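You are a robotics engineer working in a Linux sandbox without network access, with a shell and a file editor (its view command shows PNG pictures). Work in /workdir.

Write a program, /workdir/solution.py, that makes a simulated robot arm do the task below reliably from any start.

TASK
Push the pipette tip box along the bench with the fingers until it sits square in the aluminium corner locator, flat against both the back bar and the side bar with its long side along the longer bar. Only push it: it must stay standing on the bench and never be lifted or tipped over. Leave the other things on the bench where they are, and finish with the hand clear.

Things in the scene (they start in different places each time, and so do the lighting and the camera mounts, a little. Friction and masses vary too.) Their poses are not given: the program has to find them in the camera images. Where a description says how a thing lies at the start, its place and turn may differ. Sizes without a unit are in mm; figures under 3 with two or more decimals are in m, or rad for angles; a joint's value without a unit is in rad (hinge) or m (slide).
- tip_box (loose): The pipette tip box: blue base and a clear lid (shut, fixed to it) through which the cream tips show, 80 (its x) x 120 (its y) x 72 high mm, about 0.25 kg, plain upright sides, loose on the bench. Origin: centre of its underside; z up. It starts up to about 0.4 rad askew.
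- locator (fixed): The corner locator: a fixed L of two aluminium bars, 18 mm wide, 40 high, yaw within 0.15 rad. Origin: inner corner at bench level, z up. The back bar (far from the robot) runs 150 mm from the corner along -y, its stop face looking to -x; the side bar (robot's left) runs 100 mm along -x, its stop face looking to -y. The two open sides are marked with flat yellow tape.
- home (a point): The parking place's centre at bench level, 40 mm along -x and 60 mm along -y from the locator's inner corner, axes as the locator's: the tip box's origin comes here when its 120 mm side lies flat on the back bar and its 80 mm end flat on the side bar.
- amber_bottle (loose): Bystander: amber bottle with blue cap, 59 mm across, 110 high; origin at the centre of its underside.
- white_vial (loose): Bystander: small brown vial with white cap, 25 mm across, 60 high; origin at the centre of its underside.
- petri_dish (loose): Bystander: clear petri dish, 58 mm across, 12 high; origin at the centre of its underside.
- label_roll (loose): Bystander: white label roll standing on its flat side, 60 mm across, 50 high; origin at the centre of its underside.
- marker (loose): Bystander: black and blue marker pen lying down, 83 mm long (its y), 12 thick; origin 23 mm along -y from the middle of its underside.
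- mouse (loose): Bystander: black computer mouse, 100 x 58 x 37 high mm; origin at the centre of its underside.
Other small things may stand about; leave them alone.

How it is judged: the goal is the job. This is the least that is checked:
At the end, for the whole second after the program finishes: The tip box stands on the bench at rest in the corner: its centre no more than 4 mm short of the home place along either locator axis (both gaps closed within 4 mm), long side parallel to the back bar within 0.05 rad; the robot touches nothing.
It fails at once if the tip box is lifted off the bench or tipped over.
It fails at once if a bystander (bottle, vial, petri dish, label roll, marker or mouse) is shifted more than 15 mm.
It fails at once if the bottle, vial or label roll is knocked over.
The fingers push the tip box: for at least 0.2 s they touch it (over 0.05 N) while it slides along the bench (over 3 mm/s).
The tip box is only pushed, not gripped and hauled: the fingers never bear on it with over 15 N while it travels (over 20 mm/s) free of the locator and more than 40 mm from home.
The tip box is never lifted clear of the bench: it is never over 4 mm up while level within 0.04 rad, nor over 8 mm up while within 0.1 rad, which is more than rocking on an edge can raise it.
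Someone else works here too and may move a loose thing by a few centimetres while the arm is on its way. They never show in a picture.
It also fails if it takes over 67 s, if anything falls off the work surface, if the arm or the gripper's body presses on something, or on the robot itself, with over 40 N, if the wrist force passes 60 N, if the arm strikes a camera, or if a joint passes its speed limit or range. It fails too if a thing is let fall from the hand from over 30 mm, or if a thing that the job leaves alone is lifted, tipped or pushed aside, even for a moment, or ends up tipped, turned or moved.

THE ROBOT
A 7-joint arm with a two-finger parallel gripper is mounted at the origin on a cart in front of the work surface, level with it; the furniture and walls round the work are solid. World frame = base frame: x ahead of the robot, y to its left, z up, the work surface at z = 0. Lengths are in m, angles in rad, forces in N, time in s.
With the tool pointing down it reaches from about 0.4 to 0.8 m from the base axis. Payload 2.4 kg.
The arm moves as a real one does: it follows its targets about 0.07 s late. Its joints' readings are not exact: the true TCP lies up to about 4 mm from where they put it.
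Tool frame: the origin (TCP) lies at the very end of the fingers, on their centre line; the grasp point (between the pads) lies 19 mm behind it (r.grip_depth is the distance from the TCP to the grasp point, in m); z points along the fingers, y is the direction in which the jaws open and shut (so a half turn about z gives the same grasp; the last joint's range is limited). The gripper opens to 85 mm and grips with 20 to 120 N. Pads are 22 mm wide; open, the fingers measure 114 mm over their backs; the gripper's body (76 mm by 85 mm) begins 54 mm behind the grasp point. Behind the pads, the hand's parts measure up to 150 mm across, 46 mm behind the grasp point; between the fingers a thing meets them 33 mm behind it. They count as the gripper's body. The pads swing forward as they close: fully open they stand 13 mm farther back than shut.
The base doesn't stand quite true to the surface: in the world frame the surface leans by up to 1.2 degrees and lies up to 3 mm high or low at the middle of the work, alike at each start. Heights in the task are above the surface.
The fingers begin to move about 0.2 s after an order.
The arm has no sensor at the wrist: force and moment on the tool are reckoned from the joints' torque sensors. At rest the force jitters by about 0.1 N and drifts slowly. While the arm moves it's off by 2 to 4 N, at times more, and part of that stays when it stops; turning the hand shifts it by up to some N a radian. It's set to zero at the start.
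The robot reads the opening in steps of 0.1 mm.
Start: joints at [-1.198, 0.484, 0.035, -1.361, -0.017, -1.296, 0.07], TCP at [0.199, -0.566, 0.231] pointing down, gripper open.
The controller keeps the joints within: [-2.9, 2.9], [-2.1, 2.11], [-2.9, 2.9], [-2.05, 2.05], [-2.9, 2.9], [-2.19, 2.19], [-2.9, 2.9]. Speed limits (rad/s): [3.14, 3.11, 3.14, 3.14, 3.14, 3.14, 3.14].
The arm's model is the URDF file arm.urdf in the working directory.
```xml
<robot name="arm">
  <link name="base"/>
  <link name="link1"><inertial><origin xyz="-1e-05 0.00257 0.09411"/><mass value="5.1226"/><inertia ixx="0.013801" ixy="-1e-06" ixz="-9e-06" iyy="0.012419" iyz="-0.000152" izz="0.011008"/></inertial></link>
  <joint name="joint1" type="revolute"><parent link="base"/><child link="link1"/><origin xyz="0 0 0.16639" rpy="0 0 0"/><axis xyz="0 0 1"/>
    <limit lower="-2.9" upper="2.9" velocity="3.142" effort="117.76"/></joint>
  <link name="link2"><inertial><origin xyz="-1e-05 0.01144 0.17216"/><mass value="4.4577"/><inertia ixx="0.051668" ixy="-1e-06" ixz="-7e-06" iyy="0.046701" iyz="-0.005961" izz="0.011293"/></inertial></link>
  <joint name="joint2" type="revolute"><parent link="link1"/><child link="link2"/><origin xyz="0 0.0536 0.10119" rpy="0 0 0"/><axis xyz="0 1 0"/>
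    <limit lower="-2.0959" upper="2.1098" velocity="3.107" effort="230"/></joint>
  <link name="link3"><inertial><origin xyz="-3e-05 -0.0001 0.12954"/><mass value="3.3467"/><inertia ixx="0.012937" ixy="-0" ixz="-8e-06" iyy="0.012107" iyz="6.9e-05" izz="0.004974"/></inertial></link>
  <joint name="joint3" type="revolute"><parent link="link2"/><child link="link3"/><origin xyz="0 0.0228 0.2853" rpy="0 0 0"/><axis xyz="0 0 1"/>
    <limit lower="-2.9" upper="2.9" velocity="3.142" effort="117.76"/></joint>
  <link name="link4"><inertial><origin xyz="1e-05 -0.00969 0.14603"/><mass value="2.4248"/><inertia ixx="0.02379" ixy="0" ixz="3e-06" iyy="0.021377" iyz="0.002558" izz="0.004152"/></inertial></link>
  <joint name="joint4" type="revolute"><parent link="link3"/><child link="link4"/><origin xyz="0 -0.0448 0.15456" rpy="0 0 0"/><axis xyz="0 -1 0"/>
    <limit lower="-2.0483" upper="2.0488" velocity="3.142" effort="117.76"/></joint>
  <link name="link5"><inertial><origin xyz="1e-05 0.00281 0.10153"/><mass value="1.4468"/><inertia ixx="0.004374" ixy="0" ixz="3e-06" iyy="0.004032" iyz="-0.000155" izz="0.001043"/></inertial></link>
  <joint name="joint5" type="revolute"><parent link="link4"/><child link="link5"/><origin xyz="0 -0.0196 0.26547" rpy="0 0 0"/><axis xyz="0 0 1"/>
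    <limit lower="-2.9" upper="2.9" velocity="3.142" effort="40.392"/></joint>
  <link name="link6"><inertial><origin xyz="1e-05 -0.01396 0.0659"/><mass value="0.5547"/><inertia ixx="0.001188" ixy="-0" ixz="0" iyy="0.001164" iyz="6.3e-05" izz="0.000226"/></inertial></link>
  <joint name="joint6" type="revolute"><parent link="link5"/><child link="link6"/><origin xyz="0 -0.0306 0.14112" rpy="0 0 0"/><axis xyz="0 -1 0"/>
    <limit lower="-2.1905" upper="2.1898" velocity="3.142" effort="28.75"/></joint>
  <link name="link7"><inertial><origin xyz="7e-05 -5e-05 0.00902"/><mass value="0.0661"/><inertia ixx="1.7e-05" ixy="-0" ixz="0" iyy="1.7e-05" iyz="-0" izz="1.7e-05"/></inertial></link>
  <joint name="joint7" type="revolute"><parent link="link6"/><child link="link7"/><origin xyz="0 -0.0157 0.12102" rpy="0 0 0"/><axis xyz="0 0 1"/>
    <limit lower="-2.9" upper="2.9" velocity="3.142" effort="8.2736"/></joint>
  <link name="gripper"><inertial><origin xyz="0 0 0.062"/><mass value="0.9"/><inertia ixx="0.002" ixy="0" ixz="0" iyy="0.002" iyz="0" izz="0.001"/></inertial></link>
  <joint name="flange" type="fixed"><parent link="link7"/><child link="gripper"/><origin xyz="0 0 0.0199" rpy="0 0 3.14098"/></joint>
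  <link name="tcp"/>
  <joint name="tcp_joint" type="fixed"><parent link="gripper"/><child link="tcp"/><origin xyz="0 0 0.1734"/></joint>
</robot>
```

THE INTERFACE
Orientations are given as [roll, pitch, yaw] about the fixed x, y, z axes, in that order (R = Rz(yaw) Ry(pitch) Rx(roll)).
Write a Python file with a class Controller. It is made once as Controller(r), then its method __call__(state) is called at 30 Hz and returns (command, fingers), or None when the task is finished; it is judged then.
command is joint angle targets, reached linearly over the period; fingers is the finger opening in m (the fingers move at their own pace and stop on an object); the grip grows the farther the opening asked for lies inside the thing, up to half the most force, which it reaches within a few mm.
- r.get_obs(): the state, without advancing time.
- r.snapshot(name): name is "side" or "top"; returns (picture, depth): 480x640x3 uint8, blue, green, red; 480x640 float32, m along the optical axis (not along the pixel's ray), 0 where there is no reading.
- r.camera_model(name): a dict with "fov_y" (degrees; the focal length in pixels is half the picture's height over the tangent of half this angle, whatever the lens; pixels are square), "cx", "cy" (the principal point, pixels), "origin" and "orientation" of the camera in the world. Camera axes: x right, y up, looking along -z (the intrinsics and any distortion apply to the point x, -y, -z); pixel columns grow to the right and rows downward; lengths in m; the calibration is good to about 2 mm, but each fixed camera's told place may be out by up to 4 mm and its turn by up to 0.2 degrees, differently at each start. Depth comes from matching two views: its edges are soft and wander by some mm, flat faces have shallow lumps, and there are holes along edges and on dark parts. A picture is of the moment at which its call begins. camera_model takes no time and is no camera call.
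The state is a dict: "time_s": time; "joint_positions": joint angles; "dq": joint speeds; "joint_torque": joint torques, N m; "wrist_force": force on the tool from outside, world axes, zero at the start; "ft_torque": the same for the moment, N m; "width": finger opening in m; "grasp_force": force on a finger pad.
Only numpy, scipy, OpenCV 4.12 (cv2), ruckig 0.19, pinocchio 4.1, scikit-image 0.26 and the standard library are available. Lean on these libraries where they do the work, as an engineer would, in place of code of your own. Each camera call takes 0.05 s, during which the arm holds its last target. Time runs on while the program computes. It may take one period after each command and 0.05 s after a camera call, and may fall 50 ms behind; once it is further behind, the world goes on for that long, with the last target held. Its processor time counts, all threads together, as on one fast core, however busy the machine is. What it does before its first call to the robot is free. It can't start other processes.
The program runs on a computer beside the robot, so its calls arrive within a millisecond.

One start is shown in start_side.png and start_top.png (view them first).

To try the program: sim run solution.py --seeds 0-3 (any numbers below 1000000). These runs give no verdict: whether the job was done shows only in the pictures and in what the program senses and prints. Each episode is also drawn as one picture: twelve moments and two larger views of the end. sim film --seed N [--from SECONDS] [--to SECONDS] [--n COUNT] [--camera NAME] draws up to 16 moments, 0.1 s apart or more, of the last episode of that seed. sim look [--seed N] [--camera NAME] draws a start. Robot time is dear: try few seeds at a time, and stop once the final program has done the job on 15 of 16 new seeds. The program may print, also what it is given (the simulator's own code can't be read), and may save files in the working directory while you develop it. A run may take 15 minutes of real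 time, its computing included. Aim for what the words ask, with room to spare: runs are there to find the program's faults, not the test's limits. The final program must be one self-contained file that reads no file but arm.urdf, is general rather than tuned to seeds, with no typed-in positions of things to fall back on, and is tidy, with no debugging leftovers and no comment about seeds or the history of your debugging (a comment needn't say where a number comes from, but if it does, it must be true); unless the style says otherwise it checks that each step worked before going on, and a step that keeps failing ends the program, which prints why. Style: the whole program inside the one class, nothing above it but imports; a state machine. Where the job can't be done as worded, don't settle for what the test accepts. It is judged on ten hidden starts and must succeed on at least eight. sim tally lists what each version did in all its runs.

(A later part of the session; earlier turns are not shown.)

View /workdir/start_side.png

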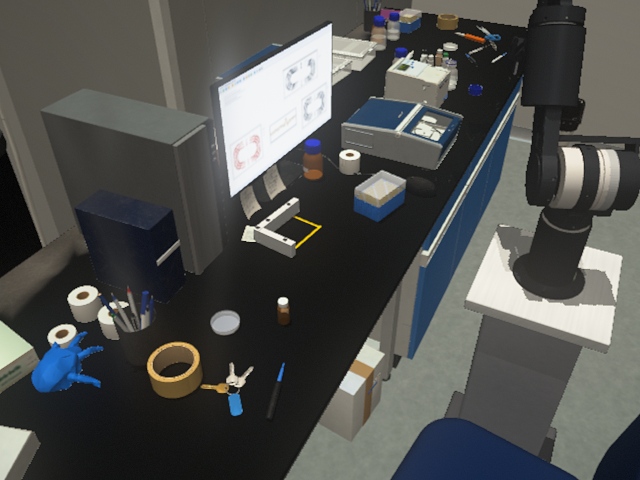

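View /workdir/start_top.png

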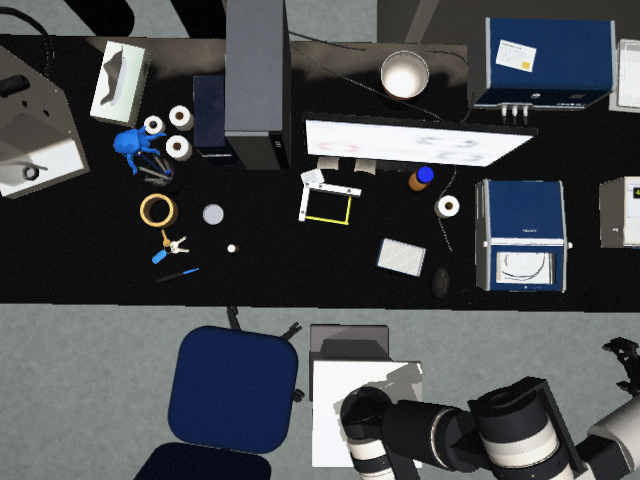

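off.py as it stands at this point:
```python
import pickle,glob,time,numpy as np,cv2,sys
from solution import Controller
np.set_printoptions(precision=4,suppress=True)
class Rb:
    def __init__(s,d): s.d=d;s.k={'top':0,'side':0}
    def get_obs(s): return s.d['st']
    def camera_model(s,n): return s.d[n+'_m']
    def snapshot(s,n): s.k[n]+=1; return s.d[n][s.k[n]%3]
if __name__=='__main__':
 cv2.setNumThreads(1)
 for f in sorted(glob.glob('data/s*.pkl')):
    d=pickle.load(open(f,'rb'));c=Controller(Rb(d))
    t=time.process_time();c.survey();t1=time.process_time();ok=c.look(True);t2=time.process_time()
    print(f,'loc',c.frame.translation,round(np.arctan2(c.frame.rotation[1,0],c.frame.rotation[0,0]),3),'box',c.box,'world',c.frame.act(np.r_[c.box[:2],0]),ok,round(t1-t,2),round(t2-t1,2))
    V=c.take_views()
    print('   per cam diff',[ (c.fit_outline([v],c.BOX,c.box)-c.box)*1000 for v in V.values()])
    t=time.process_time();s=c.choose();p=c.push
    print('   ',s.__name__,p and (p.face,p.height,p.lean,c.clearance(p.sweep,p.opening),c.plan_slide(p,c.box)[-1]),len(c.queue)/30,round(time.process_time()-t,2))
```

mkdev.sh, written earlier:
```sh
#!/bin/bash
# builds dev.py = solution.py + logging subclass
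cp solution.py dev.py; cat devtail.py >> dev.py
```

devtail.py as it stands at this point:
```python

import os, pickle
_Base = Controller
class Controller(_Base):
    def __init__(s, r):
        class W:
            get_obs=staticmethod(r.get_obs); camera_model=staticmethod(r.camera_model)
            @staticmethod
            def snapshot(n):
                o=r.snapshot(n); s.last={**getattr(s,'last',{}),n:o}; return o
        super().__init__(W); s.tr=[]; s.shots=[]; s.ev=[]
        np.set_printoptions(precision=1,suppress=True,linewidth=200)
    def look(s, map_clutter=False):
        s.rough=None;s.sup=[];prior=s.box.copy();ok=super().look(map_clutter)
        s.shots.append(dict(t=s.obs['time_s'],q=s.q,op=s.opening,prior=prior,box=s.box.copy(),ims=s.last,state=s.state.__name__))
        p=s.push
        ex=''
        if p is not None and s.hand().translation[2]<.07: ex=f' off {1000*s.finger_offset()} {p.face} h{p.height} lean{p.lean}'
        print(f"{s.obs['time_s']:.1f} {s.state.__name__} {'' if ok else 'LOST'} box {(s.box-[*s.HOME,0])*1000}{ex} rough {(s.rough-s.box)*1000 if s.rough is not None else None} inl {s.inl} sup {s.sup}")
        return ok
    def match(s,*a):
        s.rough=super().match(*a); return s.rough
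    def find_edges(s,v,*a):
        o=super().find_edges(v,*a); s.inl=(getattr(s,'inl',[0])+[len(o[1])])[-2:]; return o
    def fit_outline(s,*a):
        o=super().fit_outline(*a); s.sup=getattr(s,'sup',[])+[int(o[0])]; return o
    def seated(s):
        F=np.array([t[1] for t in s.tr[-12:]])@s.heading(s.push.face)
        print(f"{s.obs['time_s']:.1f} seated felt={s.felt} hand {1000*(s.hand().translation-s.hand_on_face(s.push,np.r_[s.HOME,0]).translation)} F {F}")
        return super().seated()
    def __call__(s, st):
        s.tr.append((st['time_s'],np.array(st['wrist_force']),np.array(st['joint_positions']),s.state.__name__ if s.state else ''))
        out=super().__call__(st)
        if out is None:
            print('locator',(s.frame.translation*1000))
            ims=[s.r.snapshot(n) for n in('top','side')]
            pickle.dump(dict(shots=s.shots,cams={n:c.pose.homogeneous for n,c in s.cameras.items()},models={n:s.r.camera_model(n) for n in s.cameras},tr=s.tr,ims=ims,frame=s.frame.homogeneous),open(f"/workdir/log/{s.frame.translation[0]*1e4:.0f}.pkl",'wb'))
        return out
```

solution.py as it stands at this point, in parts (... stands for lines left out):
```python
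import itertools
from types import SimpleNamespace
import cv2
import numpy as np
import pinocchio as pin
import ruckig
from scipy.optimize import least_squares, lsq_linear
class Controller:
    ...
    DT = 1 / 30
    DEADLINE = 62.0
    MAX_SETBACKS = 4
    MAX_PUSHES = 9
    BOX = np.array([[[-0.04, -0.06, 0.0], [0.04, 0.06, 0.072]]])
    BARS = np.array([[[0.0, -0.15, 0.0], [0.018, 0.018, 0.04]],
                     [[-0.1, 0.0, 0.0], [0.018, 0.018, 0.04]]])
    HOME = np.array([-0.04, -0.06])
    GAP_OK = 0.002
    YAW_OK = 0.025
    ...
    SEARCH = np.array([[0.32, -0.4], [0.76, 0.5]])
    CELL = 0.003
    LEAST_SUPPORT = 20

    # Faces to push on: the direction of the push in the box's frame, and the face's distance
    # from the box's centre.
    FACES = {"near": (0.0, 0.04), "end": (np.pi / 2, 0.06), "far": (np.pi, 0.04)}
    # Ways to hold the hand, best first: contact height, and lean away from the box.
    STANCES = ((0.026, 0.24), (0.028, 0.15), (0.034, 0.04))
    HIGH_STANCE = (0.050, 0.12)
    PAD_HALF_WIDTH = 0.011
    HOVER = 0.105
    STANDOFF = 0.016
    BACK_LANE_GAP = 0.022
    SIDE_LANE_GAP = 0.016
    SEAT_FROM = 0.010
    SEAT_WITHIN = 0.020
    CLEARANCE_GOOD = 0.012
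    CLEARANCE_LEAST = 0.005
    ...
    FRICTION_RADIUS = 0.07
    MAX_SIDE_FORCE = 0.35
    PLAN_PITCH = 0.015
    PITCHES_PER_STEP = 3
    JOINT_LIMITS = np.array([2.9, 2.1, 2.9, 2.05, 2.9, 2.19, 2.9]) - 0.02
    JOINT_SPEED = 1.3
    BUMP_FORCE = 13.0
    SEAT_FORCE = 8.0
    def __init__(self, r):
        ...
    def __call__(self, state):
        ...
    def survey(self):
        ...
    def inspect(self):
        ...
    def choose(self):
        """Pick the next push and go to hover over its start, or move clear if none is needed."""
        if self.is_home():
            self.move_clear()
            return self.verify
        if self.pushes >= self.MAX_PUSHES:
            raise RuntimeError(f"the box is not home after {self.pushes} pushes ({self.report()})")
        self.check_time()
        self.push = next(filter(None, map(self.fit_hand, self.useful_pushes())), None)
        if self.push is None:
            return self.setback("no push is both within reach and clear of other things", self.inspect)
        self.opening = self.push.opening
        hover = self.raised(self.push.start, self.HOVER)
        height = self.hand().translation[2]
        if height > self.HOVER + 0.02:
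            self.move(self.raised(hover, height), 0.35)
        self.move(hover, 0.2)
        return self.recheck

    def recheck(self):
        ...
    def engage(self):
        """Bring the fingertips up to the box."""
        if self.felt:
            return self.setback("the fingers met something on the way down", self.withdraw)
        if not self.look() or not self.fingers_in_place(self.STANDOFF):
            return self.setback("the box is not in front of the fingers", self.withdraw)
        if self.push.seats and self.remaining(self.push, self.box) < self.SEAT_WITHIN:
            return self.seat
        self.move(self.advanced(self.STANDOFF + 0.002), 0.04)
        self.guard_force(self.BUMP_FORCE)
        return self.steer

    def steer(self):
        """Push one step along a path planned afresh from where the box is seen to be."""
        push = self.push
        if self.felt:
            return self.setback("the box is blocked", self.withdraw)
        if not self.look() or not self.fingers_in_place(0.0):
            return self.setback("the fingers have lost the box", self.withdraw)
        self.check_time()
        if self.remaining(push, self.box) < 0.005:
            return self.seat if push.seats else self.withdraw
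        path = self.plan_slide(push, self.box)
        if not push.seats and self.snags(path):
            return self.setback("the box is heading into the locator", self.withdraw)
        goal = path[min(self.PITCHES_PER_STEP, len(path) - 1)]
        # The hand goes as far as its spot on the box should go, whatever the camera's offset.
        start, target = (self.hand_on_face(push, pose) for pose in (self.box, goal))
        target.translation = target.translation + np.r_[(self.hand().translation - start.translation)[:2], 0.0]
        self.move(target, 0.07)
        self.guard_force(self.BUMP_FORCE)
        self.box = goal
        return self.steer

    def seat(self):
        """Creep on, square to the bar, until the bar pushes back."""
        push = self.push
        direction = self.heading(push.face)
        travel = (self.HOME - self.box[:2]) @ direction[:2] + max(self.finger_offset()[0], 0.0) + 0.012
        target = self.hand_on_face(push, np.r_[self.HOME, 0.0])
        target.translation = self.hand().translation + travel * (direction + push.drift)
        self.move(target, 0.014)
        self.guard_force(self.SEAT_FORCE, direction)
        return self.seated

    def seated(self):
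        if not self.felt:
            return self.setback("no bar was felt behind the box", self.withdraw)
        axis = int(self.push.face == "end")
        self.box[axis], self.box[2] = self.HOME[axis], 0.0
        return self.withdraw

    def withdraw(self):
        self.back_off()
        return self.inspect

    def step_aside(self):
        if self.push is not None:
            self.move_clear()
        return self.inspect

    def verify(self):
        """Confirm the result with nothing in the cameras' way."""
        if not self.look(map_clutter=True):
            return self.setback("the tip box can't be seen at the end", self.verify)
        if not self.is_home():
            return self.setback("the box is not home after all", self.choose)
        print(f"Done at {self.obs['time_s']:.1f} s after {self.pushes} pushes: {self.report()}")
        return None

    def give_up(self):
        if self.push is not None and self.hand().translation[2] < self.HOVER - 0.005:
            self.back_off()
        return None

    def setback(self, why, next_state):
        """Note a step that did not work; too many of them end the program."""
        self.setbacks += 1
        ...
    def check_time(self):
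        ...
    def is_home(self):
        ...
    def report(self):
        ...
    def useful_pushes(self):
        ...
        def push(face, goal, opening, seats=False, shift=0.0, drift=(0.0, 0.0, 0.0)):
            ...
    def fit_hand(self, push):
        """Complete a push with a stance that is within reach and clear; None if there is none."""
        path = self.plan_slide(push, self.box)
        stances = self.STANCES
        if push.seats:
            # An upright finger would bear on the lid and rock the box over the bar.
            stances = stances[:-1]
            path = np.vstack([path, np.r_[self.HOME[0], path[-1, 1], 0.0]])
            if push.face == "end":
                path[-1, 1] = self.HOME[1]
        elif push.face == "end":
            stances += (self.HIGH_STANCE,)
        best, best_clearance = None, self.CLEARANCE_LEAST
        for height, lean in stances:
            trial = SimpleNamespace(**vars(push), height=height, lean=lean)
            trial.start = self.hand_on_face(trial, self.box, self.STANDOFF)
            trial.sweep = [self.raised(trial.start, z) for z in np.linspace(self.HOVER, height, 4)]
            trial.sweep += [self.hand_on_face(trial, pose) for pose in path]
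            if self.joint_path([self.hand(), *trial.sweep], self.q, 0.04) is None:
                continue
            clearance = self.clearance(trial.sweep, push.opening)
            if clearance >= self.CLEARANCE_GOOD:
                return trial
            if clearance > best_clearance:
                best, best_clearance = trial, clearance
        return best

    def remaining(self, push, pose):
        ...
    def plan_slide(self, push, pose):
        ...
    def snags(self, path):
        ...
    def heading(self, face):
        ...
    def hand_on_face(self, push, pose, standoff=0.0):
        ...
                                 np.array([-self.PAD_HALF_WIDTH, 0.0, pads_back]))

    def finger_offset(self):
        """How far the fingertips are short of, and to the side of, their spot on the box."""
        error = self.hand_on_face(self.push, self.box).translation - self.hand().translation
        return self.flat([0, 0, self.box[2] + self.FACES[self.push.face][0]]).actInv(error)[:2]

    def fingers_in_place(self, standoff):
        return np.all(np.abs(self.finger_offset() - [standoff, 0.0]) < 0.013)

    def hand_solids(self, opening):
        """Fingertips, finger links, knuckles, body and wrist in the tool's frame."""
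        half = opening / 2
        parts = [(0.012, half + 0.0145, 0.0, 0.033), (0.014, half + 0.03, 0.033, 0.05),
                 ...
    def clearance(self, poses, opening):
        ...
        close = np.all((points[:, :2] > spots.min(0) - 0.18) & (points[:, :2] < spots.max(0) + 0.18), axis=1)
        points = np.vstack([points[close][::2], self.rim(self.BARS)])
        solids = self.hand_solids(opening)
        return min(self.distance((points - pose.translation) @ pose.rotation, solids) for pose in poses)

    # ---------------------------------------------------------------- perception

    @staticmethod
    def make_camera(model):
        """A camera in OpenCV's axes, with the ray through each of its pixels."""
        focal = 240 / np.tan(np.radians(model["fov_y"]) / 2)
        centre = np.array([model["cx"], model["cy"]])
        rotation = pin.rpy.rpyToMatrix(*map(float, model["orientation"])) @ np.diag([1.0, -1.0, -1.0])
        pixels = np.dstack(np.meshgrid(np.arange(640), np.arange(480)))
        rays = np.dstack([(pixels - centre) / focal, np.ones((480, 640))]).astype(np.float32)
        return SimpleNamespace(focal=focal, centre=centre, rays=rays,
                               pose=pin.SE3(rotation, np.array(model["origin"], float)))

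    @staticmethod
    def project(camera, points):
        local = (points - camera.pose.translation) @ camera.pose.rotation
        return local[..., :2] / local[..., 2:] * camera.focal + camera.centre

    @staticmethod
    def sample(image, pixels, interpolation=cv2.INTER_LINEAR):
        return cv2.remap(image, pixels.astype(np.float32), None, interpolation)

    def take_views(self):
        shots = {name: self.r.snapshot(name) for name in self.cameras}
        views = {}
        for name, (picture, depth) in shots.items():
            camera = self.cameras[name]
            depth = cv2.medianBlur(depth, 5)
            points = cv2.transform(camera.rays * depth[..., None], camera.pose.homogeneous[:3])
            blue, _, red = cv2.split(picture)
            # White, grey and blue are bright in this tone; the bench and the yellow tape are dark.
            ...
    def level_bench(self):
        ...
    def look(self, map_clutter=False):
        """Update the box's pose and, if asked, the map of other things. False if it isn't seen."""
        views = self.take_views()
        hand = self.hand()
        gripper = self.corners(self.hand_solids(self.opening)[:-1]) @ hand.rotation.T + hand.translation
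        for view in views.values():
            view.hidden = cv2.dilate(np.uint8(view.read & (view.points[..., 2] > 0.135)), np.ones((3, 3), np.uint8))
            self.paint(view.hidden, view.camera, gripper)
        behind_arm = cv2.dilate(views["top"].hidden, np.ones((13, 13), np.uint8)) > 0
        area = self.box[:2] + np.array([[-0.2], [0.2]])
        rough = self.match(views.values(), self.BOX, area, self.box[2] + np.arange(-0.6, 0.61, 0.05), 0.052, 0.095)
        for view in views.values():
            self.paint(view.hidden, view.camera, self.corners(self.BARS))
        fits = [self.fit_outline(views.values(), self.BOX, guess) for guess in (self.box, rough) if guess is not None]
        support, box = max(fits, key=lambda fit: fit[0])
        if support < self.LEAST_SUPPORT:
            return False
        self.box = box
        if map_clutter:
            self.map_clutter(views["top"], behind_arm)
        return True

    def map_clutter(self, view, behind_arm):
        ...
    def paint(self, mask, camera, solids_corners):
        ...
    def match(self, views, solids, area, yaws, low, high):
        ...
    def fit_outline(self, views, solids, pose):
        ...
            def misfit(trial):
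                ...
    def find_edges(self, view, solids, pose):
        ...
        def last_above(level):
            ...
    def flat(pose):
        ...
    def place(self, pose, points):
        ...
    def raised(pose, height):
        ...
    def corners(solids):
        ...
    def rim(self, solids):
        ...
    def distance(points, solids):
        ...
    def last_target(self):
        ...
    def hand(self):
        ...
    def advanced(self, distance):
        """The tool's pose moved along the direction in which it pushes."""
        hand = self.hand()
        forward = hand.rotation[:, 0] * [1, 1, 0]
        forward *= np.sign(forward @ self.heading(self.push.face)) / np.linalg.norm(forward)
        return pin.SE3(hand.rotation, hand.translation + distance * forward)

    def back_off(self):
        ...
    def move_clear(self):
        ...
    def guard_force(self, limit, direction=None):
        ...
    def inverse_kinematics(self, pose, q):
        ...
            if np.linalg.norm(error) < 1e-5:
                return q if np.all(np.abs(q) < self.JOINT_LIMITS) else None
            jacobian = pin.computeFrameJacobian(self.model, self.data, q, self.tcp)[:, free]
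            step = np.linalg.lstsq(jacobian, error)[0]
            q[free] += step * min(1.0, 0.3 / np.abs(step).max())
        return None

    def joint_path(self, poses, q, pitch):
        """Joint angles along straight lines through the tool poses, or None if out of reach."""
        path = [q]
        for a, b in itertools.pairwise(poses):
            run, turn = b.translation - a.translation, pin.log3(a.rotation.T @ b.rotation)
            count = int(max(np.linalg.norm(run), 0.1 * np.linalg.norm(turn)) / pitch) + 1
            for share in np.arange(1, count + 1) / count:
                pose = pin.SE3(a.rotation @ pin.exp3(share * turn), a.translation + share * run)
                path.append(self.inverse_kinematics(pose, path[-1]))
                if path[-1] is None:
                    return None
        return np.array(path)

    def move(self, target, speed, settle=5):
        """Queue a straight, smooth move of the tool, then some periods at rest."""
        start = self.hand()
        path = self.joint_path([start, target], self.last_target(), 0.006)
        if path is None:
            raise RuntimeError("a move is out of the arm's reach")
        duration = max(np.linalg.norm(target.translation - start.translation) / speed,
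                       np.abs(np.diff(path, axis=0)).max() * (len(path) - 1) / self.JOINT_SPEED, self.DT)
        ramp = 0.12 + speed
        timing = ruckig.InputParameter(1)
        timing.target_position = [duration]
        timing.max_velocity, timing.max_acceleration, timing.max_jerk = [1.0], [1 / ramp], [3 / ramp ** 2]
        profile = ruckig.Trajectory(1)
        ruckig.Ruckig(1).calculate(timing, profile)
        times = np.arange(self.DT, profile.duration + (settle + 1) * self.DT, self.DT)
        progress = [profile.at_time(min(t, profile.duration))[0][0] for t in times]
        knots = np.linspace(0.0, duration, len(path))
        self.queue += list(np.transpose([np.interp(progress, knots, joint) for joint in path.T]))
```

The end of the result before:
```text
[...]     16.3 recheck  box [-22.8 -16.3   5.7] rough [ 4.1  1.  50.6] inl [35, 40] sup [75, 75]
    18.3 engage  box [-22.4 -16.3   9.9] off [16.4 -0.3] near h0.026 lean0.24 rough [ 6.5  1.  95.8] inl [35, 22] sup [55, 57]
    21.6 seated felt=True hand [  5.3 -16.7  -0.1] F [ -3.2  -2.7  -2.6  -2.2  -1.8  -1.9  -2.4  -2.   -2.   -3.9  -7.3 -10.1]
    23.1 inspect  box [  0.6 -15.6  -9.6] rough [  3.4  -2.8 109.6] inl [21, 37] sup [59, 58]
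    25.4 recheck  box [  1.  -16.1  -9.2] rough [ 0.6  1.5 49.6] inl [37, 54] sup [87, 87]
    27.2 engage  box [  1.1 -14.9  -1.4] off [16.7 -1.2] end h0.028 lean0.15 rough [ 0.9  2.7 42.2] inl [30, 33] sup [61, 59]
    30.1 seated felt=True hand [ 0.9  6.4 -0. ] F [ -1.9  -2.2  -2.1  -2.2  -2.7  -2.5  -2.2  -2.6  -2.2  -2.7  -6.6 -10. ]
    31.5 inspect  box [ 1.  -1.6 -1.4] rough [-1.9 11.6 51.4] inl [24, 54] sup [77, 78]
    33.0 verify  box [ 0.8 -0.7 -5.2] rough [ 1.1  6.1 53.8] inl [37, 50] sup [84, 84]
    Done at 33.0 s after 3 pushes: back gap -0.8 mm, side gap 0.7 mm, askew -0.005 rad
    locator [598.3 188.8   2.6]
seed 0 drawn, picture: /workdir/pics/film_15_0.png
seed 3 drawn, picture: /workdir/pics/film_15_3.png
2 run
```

```bash
cd /workdir; python3 - <<'E'
s=open('solution.py').read()
def rep(a,b):
    global s
    assert s.count(a)==1,a
    s=s.replace(a,b)
a=s.index('    def joint_path(');b=s.index('    def move(self')
s=s[:a]+'''    def joint_path(self, poses):
        """Joint angles that go on from the last target through the tool poses; None if out of reach."""
        path = [self.last_target()]
        for pose in poses:
            path.append(self.inverse_kinematics(pose, path[-1]))
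            if path[-1] is None:
                return None
        return np.array(path)

'''+s[b:]
rep('''    @staticmethod
    def corners(''','''    @staticmethod
    def lines(poses, pitch):
        """Closely spaced poses along straight lines through these, leaving out the first."""
        spaced = []
        for a, b in itertools.pairwise(poses):
            run, turn = b.translation - a.translation, pin.log3(a.rotation.T @ b.rotation)
            count = int(max(np.linalg.norm(run), 0.1 * np.linalg.norm(turn)) / pitch) + 1
            spaced += [pin.SE3(a.rotation @ pin.exp3(share * turn), a.translation + share * run)
                       for share in np.arange(1, count + 1) / count]
        return spaced

    @staticmethod
    def corners(''')
rep("self.joint_path([start, target], self.last_target(), 0.006)","self.joint_path(self.lines([start, target], 0.006))")
rep('''            trial.sweep = [self.raised(trial.start, z) for z in np.linspace(self.HOVER, height, 4)]
            trial.sweep += [self.hand_on_face(trial, pose) for pose in path]
            if self.joint_path([self.hand(), *trial.sweep], self.q, 0.04) is None:
                continue
            clearance = self.clearance(trial.sweep, push.opening)
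''','''            trial.route = [self.raised(trial.start, self.HOVER)]
            if hand.translation[2] > self.HOVER + 0.02:
                trial.route.insert(0, self.raised(trial.start, hand.translation[2]))
            stroke = [self.hand_on_face(trial, pose) for pose in path]
            trial.sweep = self.lines([trial.route[-1], trial.start, *stroke], 0.025)
            whole = self.lines([hand, *trial.route], 0.03) + trial.sweep
            if self.joint_path(whole) is None:
                continue
            clearance = self.clearance(whole, push.opening)
''')
rep('''        best, best_clearance = None, self.CLEARANCE_LEAST
''','''        hand = self.hand()
        best, best_clearance = None, self.CLEARANCE_LEAST
''')
rep('''        hover = self.raised(self.push.start, self.HOVER)
        height = self.hand().translation[2]
        if height > self.HOVER + 0.02:
            self.move(self.raised(hover, height), 0.35)
        self.move(hover, 0.2)
''','''        for pose in self.push.route:
            self.move(pose, 0.3)
''')
rep('''        self.push = next(filter(None, map(self.fit_hand, self.useful_pushes())), None)
        if self.push is None:
            return self.setback("no push is both within reach and clear of other things", self.inspect)
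        self.opening = self.push.opening
''','''        push = next(filter(None, map(self.fit_hand, self.useful_pushes())), None)
        if push is None:
            return self.setback("no push is both within reach and clear of other things", self.step_aside)
        self.push, self.opening = push, push.opening
''')
open('solution.py','w').write(s)
s=open('devtail.py').read()
import re
s=re.sub(r"        s.shots.append.*\n","",s)
s=s.replace(" rough {(s.rough-s.box)*1000 if s.rough is not None else None} inl {s.inl}","")
s=s.replace("    def seated(s):","""    def engage(s):
        print('   clearance',round(1000*s.clearance(s.push.sweep,s.opening),1)); return super().engage()
    def seated(s):""")
open('devtail.py','w').write(s)
E
rm log/*; ./mkdev.sh; sim run dev.py --seeds 4-9
```

```text
seed 4: ran (34.46 s, 0.19 s of it while the program computed)
  peaks (forces smoothed over 0.04 s; joint_speed as a share of its limit): {'wrist_N': 11.79, 'joint_speed': 0.34}
  printed:
    0.0 inspect  box [ -53.5 -151.   172. ] sup [181, 181]
    5.1 recheck  box [ -53.5 -151.1  172.3] sup [180, 180]
       clearance 16.7
    7.0 engage  box [ -53.6 -150.9  171.2] off [16.1  0.1] end h0.026 lean0.24 sup [138, 138]
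    8.0 steer  box [ -54.3 -146.9  171.7] off [2.1 0.1] end h0.026 lean0.24 sup [130, 130]
    9.1 steer  box [ -48.6 -103.7   98.9] off [1.7 0.1] end h0.026 lean0.24 sup [136, 136]
    10.3 steer  box [-38.4 -60.3  67.5] off [1.3 0.5] end h0.026 lean0.24 sup [124, 124]
    11.4 steer  box [-27.3 -17.2   5.5] off [0.  0.2] end h0.026 lean0.24 sup [88, 88]
    13.0 inspect  box [-27.1 -17.3   5.3] sup [122, 122]
    15.9 recheck  box [-27.  -17.6   3.1] sup [98, 98]
       clearance 21.8
    17.9 engage  box [-26.9 -17.6   5.8] off [16.2 -0.3] near h0.026 lean0.24 sup [84, 84]
    21.7 seated felt=True hand [  8.3 -17.7  -0.1] F [ 1.1  1.5  1.8  1.9  2.3  1.7  1.4  1.6  2.2  0.3 -1.2 -2.8]
    23.2 inspect  box [  0.8 -17.   -9.3] sup [59, 20]
    25.5 recheck  box [  0.8 -16.8  -7.8] sup [88, 87]
       clearance 14.3
    27.4 engage  box [  0.9 -16.4  -6. ] off [16.5 -0.4] end h0.028 lean0.15 sup [61, 61]
    30.1 seated felt=True hand [ 1.   1.7 -0. ] F [-1.  -0.9 -1.3 -0.6 -0.5 -0.7 -1.7 -1.6 -1.5 -1.3 -3.1 -6.5]
    31.5 inspect  box [ 0.9 -0.9 -3.7] sup [73, 73]
    33.0 verify  box [ 0.8 -0.2 -5.4] sup [87, 87]
    Done at 33.0 s after 3 pushes: back gap -0.8 mm, side gap 0.2 mm, askew -0.005 rad
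    locator [558.1 232.5  -0.8]
seed 5: ran (35.28 s, 0.12 s of it while the program computed)
  peaks (forces smoothed over 0.04 s; joint_speed as a share of its limit): {'wrist_N': 14.43, 'joint_speed': 0.35}
  printed:
    0.1 inspect  box [-103.  -211.8 -184.2] sup [185, 185]
    4.6 recheck  box [-103.  -211.8 -184. ] sup [184, 184]
       clearance 12.2
    6.5 engage  box [-102.9 -211.5 -181.8] off [16.3 -0.2] end h0.026 lean0.24 sup [144, 144]
    7.5 steer  box [-102.8 -210.5 -183. ] off [-0.7 -0.1] end h0.026 lean0.24 sup [134, 134]
    8.8 steer  box [ -77.3 -165.8 -207. ] off [-1.1  0.7] end h0.026 lean0.24 sup [137, 137]
    10.1 steer  box [ -50.1 -120.3 -210. ] off [-0.7  1.2] end h0.026 lean0.24 sup [140, 140]
    11.4 steer  box [-29.3 -75.1 -39. ] off [-0.   2.6] end h0.026 lean0.24 sup [123, 123]
    12.6 steer  box [-23.1 -31.7   4.3] off [-0.9  2.8] end h0.026 lean0.24 sup [74, 73]
    13.3 steer  box [-23.1 -16.3   4.9] off [-1.2  3.2] end h0.026 lean0.24 sup [52, 52]
    14.9 inspect  box [-22.9 -16.7  11.5] sup [85, 85]
    17.2 recheck  box [-23.1 -16.9  11.6] sup [58, 58]
       clearance 21.7
    19.2 engage  box [-22.6 -16.9  13. ] off [16.3 -0.3] near h0.026 lean0.24 sup [40, 39]
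    22.5 seated felt=True hand [  5.2 -17.4  -0. ] F [ -2.7  -2.3  -2.3  -2.2  -2.3  -2.3  -2.1  -1.9  -3.8  -7.2 -10.2 -12.3]
    23.9 inspect  box [  0.8 -16.7  -2.3] sup [68, 69]
    26.1 recheck  box [  0.9 -16.3  -4.9] sup [98, 98]
       clearance 13.8
    28.0 engage  box [  0.9 -15.3  -6. ] off [17.4  0.2] end h0.028 lean0.15 sup [81, 82]
    30.9 seated felt=True hand [ 1.8  4.8 -0. ] F [-1.7 -1.6 -1.6 -2.  -2.1 -1.8 -1.7 -4.6 -6.2 -8.1 -9.  -9.7]
    32.3 inspect  box [ 1.  -0.9  3.7] sup [94, 94]
    33.8 verify  box [ 0.9 -0.4  1.4] sup [107, 107]
    Done at 33.8 s after 3 pushes: back gap -0.9 mm, side gap 0.4 mm, askew 0.001 rad
    locator [602.4 216.3  -1.4]
seed 6: ran (32.98 s, 0.08 s of it while the program computed)
  peaks (forces smoothed over 0.04 s; joint_speed as a share of its limit): {'wrist_N': 13.19, 'joint_speed': 0.35}
  printed:
    0.0 inspect  box [ -69.8 -103.1 -404.8] sup [185, 185]
    5.1 recheck  box [ -69.7 -102.8 -404.7] sup [176, 176]
       clearance 12.7
    7.1 engage  box [ -69.7 -102.7 -406.1] off [16.4  0.2] end h0.026 lean0.24 sup [148, 148]
    8.0 steer  box [ -69.6 -102.5 -404. ] off [-1.4  0. ] end h0.026 lean0.24 sup [139, 139]
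    9.4 steer  box [ -38.   -58.8 -171. ] off [-1.   0.4] end h0.026 lean0.24 sup [124, 124]
    10.7 steer  box [-22.8 -16.5   9.1] off [-1.4  0.8] end h0.026 lean0.24 sup [56, 55]
    12.2 inspect  box [-22.7 -17.   12.4] sup [90, 90]
    14.8 recheck  box [-22.6 -17.9  13.3] sup [68, 68]
       clearance 21.7
    16.9 engage  box [-22.3 -17.9  19.4] off [16.4 -1.3] near h0.026 lean0.24 sup [51, 51]
    20.0 seated felt=True hand [  3.  -17.9  -0.1] F [ -4.8  -4.5  -5.2  -4.8  -4.7  -5.3  -5.3  -5.2  -5.3  -8.  -10.9 -14.1]
    21.4 inspect  box [  0.4 -17.3   4.1] sup [50, 51]
    23.9 recheck  box [  0.6 -16.5  -2.1] sup [77, 77]
       clearance 13.8
    25.8 engage  box [  0.6 -16.   -3.6] off [17.3  0.5] end h0.028 lean0.15 sup [60, 60]
    28.6 seated felt=True hand [ 1.9  3.7 -0. ] F [-2.  -1.5 -1.2 -0.8 -1.  -1.6 -1.3 -1.1 -1.3 -1.7 -6.9 -9.4]
    30.0 inspect  box [ 0.4 -0.9  2.5] sup [72, 72]
    31.5 verify  box [ 0.5 -0.8  3. ] sup [85, 85]
    Done at 31.5 s after 3 pushes: back gap -0.5 mm, side gap 0.8 mm, askew 0.003 rad
    locator [575.1 247.4  -0.4]
seed 7: ran (42.08 s, 0.22 s of it while the program computed)
  peaks (forces smoothed over 0.04 s; joint_speed as a share of its limit): {'wrist_N': 17.47, 'joint_speed': 0.39}
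  printed:
    0.1 inspect  box [ -14.  -178.3 -290.6] sup [170, 170]
    5.5 recheck  box [ -14.1 -177.3 -290.1] sup [127, 127]
       clearance 21.6
    7.3 engage  box [ -14.2 -177.1 -287.2] off [16.6 -1.3] far h0.028 lean0.15 sup [97, 97]
    8.3 steer  box [ -15.5 -177.1 -275.7] off [-0.2 -1.5] far h0.028 lean0.15 sup [89, 89]
    9.4 steer  box [ -49.  -161.7   -9.9] off [-0.6 -0.5] far h0.028 lean0.15 sup [99, 99]
    11.0 inspect  box [ -49.  -161.4   -9.6] sup [125, 125]
    12.7 recheck  box [ -49.  -162.1   -8.3] sup [170, 170]
       clearance 14.3
    14.7 engage  box [ -49.1 -161.7  -10.9] off [15.7  0.2] end h0.026 lean0.24 sup [138, 138]
    15.6 steer  box [ -49.6 -158.8   -5.7] off [0.6 0.3] end h0.026 lean0.24 sup [129, 129]
    16.8 steer  box [ -34.3 -116.1  -22.3] off [0.4 0.4] end h0.026 lean0.24 sup [135, 135]
    17.9 steer  box [-24.3 -73.2  13.8] off [0.5 0.3] end h0.026 lean0.24 sup [125, 125]
    19.1 steer  box [-23.4 -30.4   9.9] off [0.3 0.7] end h0.026 lean0.24 sup [97, 97]
    19.8 steer  box [-22.9 -16.1   4.1] off [0.3 0.9] end h0.026 lean0.24 sup [75, 75]
    21.3 inspect  box [-22.7 -16.4   9.1] sup [112, 112]
    24.1 recheck  box [-22.6 -17.4   6.8] sup [95, 96]
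       clearance 21.6
    26.1 engage  box [-22.5 -17.4   6.5] off [16.2 -0.8] near h0.026 lean0.24 sup [77, 78]
    29.2 seated felt=True hand [  2.4 -17.1  -0.1] F [ -3.8  -3.9  -3.7  -3.6  -4.1  -3.4  -3.9  -5.3  -7.4  -9.2 -11.2 -13.1]
    30.7 inspect  box [  0.3 -16.9   8.9] sup [71, 71]
    33.1 recheck  box [  0.3 -15.8   0.5] sup [98, 98]
       clearance 13.5
    35.0 engage  box [  0.3 -15.9  -0.5] off [17.   0.8] end h0.028 lean0.15 sup [74, 74]
    37.7 seated felt=True hand [ 2.2  2.7 -0. ] F [-4.  -3.4 -2.9 -2.7 -2.6 -2.  -2.  -1.9 -4.9 -8.9 -8.8 -9.8]
    39.1 inspect  box [ 0.  -0.5  3.4] sup [85, 85]
    40.6 verify  box [ 0.1 -0.6  3.2] sup [102, 102]
    Done at 40.6 s after 4 pushes: back gap -0.1 mm, side gap 0.6 mm, askew 0.003 rad
    locator [569.  226.8  -1.2]
seed 8: ran (37.02 s, 0.32 s of it while the program computed)
  peaks (forces smoothed over 0.04 s; joint_speed as a share of its limit): {'wrist_N': 13.0, 'joint_speed': 0.35}; upsets: ['tip_box was moved 16 mm at 4.5 s']
  printed:
    0.0 inspect  box [ -26.9 -261.4   21.7] sup [178, 178]
    5.1 recheck  box [ -16.8 -249.2   20.3] sup [179, 179]
    Setback at 5.1 s: things have moved since the push was planned
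    5.9 recheck  box [ -16.8 -249.2   20.7] sup [179, 179]
       clearance 14.4
    7.9 engage  box [ -16.8 -248.9   21.6] off [16.3 -0.1] end h0.026 lean0.24 sup [137, 137]
    8.8 steer  box [ -16.7 -247.4   24.3] off [-0.2 -0.4] end h0.026 lean0.24 sup [128, 128]
    10.0 steer  box [ -21.9 -204.4    2.2] off [-0.6 -0.1] end h0.026 lean0.24 sup [132, 132]
    11.2 steer  box [ -22.3 -160.6    4.8] off [-0.3 -0.2] end h0.026 lean0.24 sup [136, 136]
    12.3 steer  box [ -22.3 -117.3    4.8] off [-0.4 -0.3] end h0.026 lean0.24 sup [122, 122]
    13.5 steer  box [-22.3 -74.2   4.5] off [-0.7 -0.4] end h0.026 lean0.24 sup [106, 106]
    14.7 steer  box [-22.3 -30.8   4.9] off [-0.9 -0.5] end h0.026 lean0.24 sup [77, 77]
    15.4 steer  box [-22.2 -16.    3.6] off [-0.9 -0.6] end h0.026 lean0.24 sup [50, 50]
    16.9 inspect  box [-22.2 -16.6   3.9] sup [87, 87]
    19.1 recheck  box [-22.1 -17.2   4. ] sup [61, 61]
       clearance 21.7
    21.1 engage  box [-21.9 -17.2   6. ] off [16.2 -0.8] near h0.026 lean0.24 sup [45, 45]
    24.4 seated felt=True hand [  4.4 -16.9  -0.1] F [ 3.8  3.9  4.3  5.   5.5  5.   4.4  3.8  3.8  2.9 -0.7 -3.7]
    25.8 inspect  box [  1.  -16.7 -10.3] sup [51, 51]
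    27.9 recheck  box [  0.8 -16.3  -6.9] sup [79, 79]
       clearance 14.1
    29.8 engage  box [  0.9 -19.3  -1.8] off [13.4 -0.7] end h0.028 lean0.15 sup [54, 54]
    32.6 seated felt=True hand [1.2 4.3 0. ] F [ 0.6  0.5  0.3  0.3 -0.4 -0.7 -1.  -0.7 -3.3 -5.  -6.6 -8.4]
    34.0 inspect  box [ 0.9 -1.  -0.2] sup [69, 69]
    35.5 verify  box [ 0.7 -0.4  0.4] sup [89, 89]
    Done at 35.5 s after 3 pushes: back gap -0.7 mm, side gap 0.4 mm, askew 0.000 rad
    locator [544.3 328.3   2.2]
seed 9: ran (36.3 s, 0.33 s of it while the program computed)
  peaks (forces smoothed over 0.04 s; joint_speed as a share of its limit): {'wrist_N': 12.35, 'joint_speed': 0.34}; upsets: ['tip_box was moved 22 mm at 4.3 s']
  printed:
    0.1 inspect  box [-125.4 -169.6  -52.2] sup [181, 181]
    4.9 recheck  box [-145.5 -178.8  -47.9] sup [46, 166]
    Setback at 4.9 s: things have moved since the push was planned
    5.7 recheck  box [-145.5 -178.8  -48.3] sup [181, 181]
       clearance 42.2
    7.7 engage  box [-145.4 -178.2  -43.1] off [16.6 -0.5] end h0.026 lean0.24 sup [139, 139]
    8.6 steer  box [-145.3 -175.4  -38. ] off [ 1.4 -0.7] end h0.026 lean0.24 sup [133, 133]
    9.8 steer  box [-131.6 -132.2 -129.8] off [1.1 0.2] end h0.026 lean0.24 sup [137, 137]
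    11.0 steer  box [-109.7  -88.1 -153.1] off [1.5 0.9] end h0.026 lean0.24 sup [137, 137]
    12.2 steer  box [ -86.6  -44.9 -173.7] off [1.3 1.2] end h0.026 lean0.24 sup [140, 140]
    13.3 steer  box [-73.8 -16.6  -7.3] off [0.9 2.2] end h0.026 lean0.24 sup [120, 120]
    14.8 inspect  box [-73.8 -17.1  -8. ] sup [158, 158]
    17.8 recheck  box [-73.7 -17.3  -8. ] sup [132, 133]
       clearance 21.6
    19.8 engage  box [-73.3 -17.3  -0.5] off [16.5 -0.7] near h0.026 lean0.24 sup [118, 117]
    20.7 steer  box [-69.  -16.7  -6.9] off [2.7 0.4] near h0.026 lean0.24 sup [110, 110]
    21.9 steer  box [-25.2 -14.7  15.8] off [2.4 0.9] near h0.026 lean0.24 sup [39, 38]
    22.7 steer  box [-10.  -14.5  18. ] off [2.5 1.1] near h0.026 lean0.24 sup [32, 31]
    23.7 seated felt=True hand [ -0.6 -16.6  -0.1] F [ -2.6  -2.8  -2.9  -2.6  -2.5  -2.1  -2.   -2.1  -2.4  -5.7  -7.8 -10.2]
    25.1 inspect  box [  0.4 -14.1  -3.1] sup [47, 47]
    27.5 recheck  box [  0.2 -14.2   0.5] sup [79, 79]
       clearance 14.3
    29.4 engage  box [  0.3 -14.7  -0.3] off [15.4 -0.2] end h0.028 lean0.15 sup [56, 57]
    31.9 seated felt=True hand [ 1.1  2.3 -0. ] F [-1.8 -2.7 -2.5 -2.3 -1.8 -2.  -1.9 -2.3 -2.6 -4.2 -8.  -9.9]
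    33.3 inspect  box [ 0.2 -1.3 -1.2] sup [77, 77]
    34.8 verify  box [ 0.1 -0.5 -3.9] sup [92, 91]
    Done at 34.8 s after 3 pushes: back gap -0.1 mm, side gap 0.5 mm, askew -0.004 rad
    locator [618.6 230.5  -1.3]
seed 4 drawn, picture: /workdir/pics/film_21_4.png
seed 5 drawn, picture: /workdir/pics/film_21_5.png
seed 6 drawn, picture: /workdir/pics/film_21_6.png
seed 7 drawn, picture: /workdir/pics/film_21_7.png
seed 8 drawn, picture: /workdir/pics/film_21_8.png
seed 9 drawn, picture: /workdir/pics/film_21_9.png
6 run
```

```bash
cd /workdir; python3 - <<'E'
s=open('solution.py').read()
def rep(a,b):
    global s
    assert s.count(a)==1,a
    s=s.replace(a,b)
rep('''        if not self.look() or not self.fingers_in_place(self.STANDOFF):
            return self.setback("the box is not in front of the fingers", self.withdraw)
        if self.push.seats and self.remaining(self.push, self.box) < self.SEAT_WITHIN:
            return self.seat
''','''        if not self.box_at_fingers(self.STANDOFF):
            return self.setback("the box is not in front of the fingers", self.withdraw)
        if self.ready_to_seat():
            return self.seat
''')
rep('''        if not self.look() or not self.fingers_in_place(0.0):''','''        if not self.box_at_fingers(0.0):''')
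rep('''        if self.remaining(push, self.box) < 0.005:
            return self.seat if push.seats else self.withdraw
''','''        if self.ready_to_seat():
            return self.seat
        if self.remaining(push, self.box) < 0.005:
            return self.withdraw
''')
rep('''    def fingers_in_place(self, standoff):
        return np.all(''','''    def ready_to_seat(self):
        return self.push.seats and self.remaining(self.push, self.box) < self.SEAT_WITHIN

    def box_at_fingers(self, standoff):
        """Look, and tell whether the box is this far in front of the fingertips.

        By a bar the hand may hide too much of the box; seating goes by force, so it may go on.
        """
        if not self.look():
            return self.ready_to_seat()
        return np.all(''')
rep("0.0) + 0.012\n","0.0) + 0.016\n")
rep("(0.034, 0.04)","(0.034, 0.07)")
rep("    def seated(self):\n",'    def seated(self):\n        """Check that the stroke ended on the bar, which is then where the box is expected."""\n')
rep("    def withdraw(self):\n",'    def withdraw(self):\n        """Take the fingers off the box and up."""\n')
rep("    def step_aside(self):\n",'    def step_aside(self):\n        """Get out of the cameras\' way, unless the arm has yet to move, for another look."""\n')
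rep("    def give_up(self):\n",'    def give_up(self):\n        """End with the fingers off the box."""\n')
open('solution.py','w').write(s)
E
./mkdev.sh
cat dev.py - > devA.py <<'E'
_B2=Controller
class Controller(_B2):
    # forced fallbacks: high stance on the end face, upright stance on the near face, one re-seat
    def fit_hand(s,p):
        s.STANCES=_B2.STANCES
        if not p.seats: s.STANCES=() if p.face=='end' else _B2.STANCES[2:]
        if p.seats and p.face=='near' and s.box[0]<-0.08: return None
        return super().fit_hand(p)
    def choose(s):
        if s.is_home() and not hasattr(s,'again'):
            s.again=1; s.box[0]-=.004
        return super().choose()
E
sim run devA.py --seeds 9; sim film --seed 9 --from 8 --to 24 --n 12 --camera side
```

```text
seed 9: ran (48.48 s, 0.15 s of it while the program computed)
  peaks (forces smoothed over 0.04 s; joint_speed as a share of its limit): {'wrist_N': 14.84, 'joint_speed': 0.38}; upsets: ['tip_box was moved 22 mm at 4.3 s']
  printed:
    0.1 inspect  box [-125.4 -169.6  -52.2] sup [181, 181]
    4.9 recheck  box [-145.5 -178.8  -47.7] sup [46, 166]
    Setback at 4.9 s: things have moved since the push was planned
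    5.7 recheck  box [-145.5 -178.8  -47.5] sup [180, 179]
       clearance 62.2
    7.2 engage  box [-145.5 -178.4  -46.7] off [16.4 -0.1] end h0.05 lean0.12 sup [143, 144]
    8.2 steer  box [-145.6 -175.6  -44.1] off [ 1.2 -0. ] end h0.05 lean0.12 sup [139, 139]
    9.3 steer  box [-130.6 -132.2 -131.8] off [1.  0.4] end h0.05 lean0.12 sup [137, 137]
    10.6 steer  box [-108.7  -87.9 -160.6] off [1.6 1.6] end h0.05 lean0.12 sup [131, 131]
    11.8 steer  box [ -84.7  -44.6 -184.7] off [1.7 1.7] end h0.05 lean0.12 sup [133, 133]
    12.9 steer  box [-73.3 -17.  -10.2] off [0.9 4.1] end h0.05 lean0.12 sup [119, 119]
    14.3 inspect  box [-73.3 -17.5  -9.7] sup [150, 150]
    16.4 recheck  box [-73.1 -17.7  -9.4] sup [129, 129]
       clearance 26.2
    18.2 engage  box [-72.7 -17.6  -2.6] off [16.6 -0.6] near h0.034 lean0.07 sup [110, 110]
    19.1 steer  box [-68.3 -17.6  -2.7] off [ 3.  -0.4] near h0.034 lean0.07 sup [101, 101]
    20.2 steer  box [-32.5 -14.9   5.7] off [4.1 0.6] near h0.034 lean0.07 sup [61, 61]
    20.9 steer  box [-22.8 -14.8  16. ] off [3.4 0.7] near h0.034 lean0.07 sup [28, 18]
    22.4 inspect  box [-23.2 -14.8   8.6] sup [45, 45]
    23.6 recheck  box [-23.2 -14.8   8.8] sup [55, 55]
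       clearance 21.4
    25.6 engage  box [-22.9 -14.8  16. ] off [16.4 -0.5] near h0.026 lean0.24 sup [39, 39]
    28.6 seated felt=True hand [ -0.3 -15.4  -0. ] F [ -2.9  -2.9  -2.7  -3.3  -3.   -3.1  -2.6  -2.4  -5.8  -7.9  -9.5 -11.5]
    30.0 inspect  box [  0.4 -14.3  -2.5] sup [49, 49]
    32.3 recheck  box [  0.3 -14.4   0.3] sup [80, 80]
       clearance 14.3
    34.2 engage  box [  0.3 -14.8  -0.8] off [15.5 -0.1] end h0.028 lean0.15 sup [57, 57]
    36.8 seated felt=True hand [ 1.2  3.5 -0. ] F [-2.4 -2.3 -1.9 -1.7 -2.1 -2.  -1.8 -5.6 -8.1 -8.1 -8.8 -9.7]
    38.2 inspect  box [ 0.2 -1.2 -1.7] sup [77, 77]
    40.4 recheck  box [ 0.2 -0.  -9.2] sup [40, 41]
       clearance 12.8
    42.3 engage  box [  0.2   0.1 -15.6] off [19.9  2.3] near h0.028 lean0.15 sup [26, 28]
    43.9 seated felt=True hand [-0.1 -1.1  0. ] F [ -1.6  -1.5  -1.5  -1.1  -1.   -0.6  -1.3  -2.4  -5.   -6.7  -9.1 -10.6]
    45.3 inspect  box [ 0.3 -0.2 -9.4] sup [42, 42]
    47.0 verify  box [ 0.3 -0.5 -4.8] sup [93, 93]
    Done at 47.0 s after 5 pushes: back gap -0.3 mm, side gap 0.5 mm, askew -0.005 rad
    locator [618.6 230.5  -1.3]
seed 9 drawn, picture: /workdir/pics/film_22_9.png
1 run
picture: /workdir/pics/part_1_9.png
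```

View /workdir/pics/part_1_9.png

```bash
cd /workdir; cat > syn.py <<'E'
# offline planner sweep: box poses x mouse position, on a recorded scene
from off import *
import collections
rng=np.random.default_rng(0);res=collections.Counter()
for f in sorted(glob.glob('data/s*.pkl')):
    d=pickle.load(open(f,'rb'));c=Controller(Rb(d));c.survey();c.look(True);q0=c.q.copy()
    for k in range(25):
        w=np.array([rng.uniform(.41,.57),rng.uniform(-.12,.08),0]);p=c.frame.actInv(w)
        c.box=np.r_[p[:2],rng.uniform(-.5,.5)];c.q=q0.copy();c.queue=[];seq=[]
        if c.distance(c.place(c.box,c.rim(c.BOX)*[1,1,0]),c.BARS)<.008 or c.box[0]>.0: continue
        pts=c.clutter[c.clutter[...,2]>.016];loc=(pts-np.r_[c.box[:2],0])@c.flat(c.box).rotation
        if c.distance(loc,c.BOX)<.008: continue
        b0=c.box.copy()
        for i in range(7):
            if c.is_home(): break
            P=next(filter(None,map(c.fit_hand,c.useful_pushes())),None)
            if P is None: seq.append('STUCK');print(f,w,b0,c.box,seq);break
            seq.append(P.face+('S' if P.seats else '')+('H' if P.height>.04 else 'U' if P.lean<.1 else ''))
            c.opening=P.opening;c.box=c.plan_slide(P,c.box)[-1].copy()
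            if P.seats: ax=int(P.face=='end');c.box[ax]=c.HOME[ax];c.box[2]=0
            c.q=c.joint_path(c.lines([c.hand(),*P.route,c.raised(P.sweep[-1],c.HOVER)],.03))[-1]
        res[' '.join(seq)]+=1
for k,v in res.most_common():print(v,k)
E
OMP_NUM_THREADS=1 python3 syn.py
```

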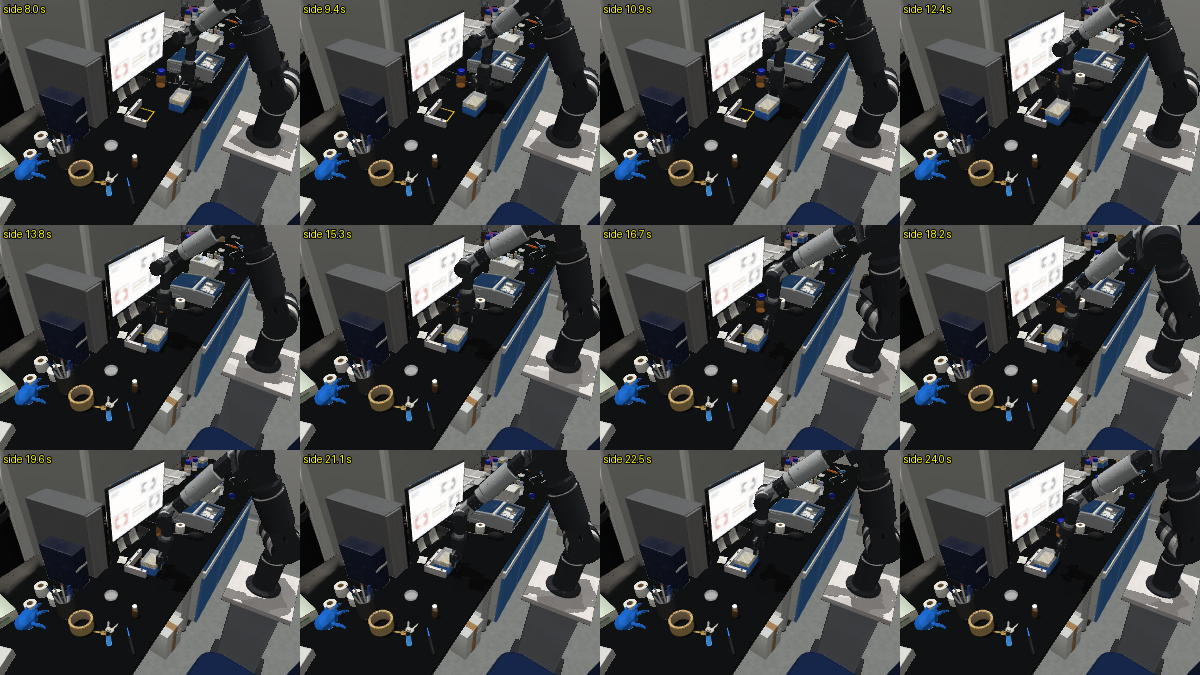

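```text
data/s1_940.pkl [ 0.5618 -0.028   0.    ] [-0.0113 -0.2918  0.2577] [-0.0113 -0.2918  0.2577] ['STUCK']
data/s1_940.pkl [ 0.5521 -0.0748  0.    ] [-0.0151 -0.3395 -0.3754] [-0.0151 -0.3395 -0.3754] ['STUCK']
data/s1_940.pkl [ 0.5635 -0.0461  0.    ] [-0.0074 -0.3095  0.0526] [-0.0074 -0.3095  0.0526] ['STUCK']
data/s2_942.pkl [ 0.561  -0.0946  0.    ] [-0.0514 -0.2813  0.3648] [-0.0514 -0.2813  0.3648] ['STUCK']
data/s2_942.pkl [ 0.5692 -0.0568  0.    ] [-0.0413 -0.2439 -0.3173] [-0.0413 -0.2439 -0.3173] ['STUCK']
data/s3_938.pkl [0.569  0.0362 0.    ] [-0.0147 -0.2429 -0.0145] [-0.0147 -0.2429 -0.0145] ['STUCK']
data/s5_979.pkl [0.5439 0.0315 0.    ] [-0.0458 -0.1883  0.1913] [-0.0458 -0.1883  0.1913] ['STUCK']
data/s5_979.pkl [ 0.5685 -0.0671  0.    ] [-0.0146 -0.285   0.3307] [-0.0146 -0.285   0.3307] ['STUCK']
data/s6_982.pkl [ 0.5599 -0.0425  0.    ] [-0.047  -0.2864 -0.3352] [-0.047  -0.2864 -0.3352] ['STUCK']
data/s7_985.pkl [ 0.5489 -0.0568  0.    ] [-0.0241 -0.2833  0.0081] [-0.0241 -0.2833  0.0081] ['STUCK']
data/s7_985.pkl [ 0.554  -0.0304  0.    ] [-0.0187 -0.257  -0.0934] [-0.0187 -0.257  -0.0934] ['STUCK']
data/s7_985.pkl [ 0.5533 -0.086   0.    ] [-0.0202 -0.3125 -0.3502] [-0.0202 -0.3125 -0.3502] ['STUCK']
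data/s7_985.pkl [ 0.5583 -0.0366  0.    ] [-0.0145 -0.2632 -0.1141] [-0.0145 -0.2632 -0.1141] ['STUCK']
134 end nearS endS
13 STUCK
12 farU end nearS endS
10 endH nearS endS
9 far end nearS endS
5 endU nearS endS
2 end nearU nearS endS
1 far endU nearS endS
1 near farU end nearS endS
1 nearU endH nearS endS
```

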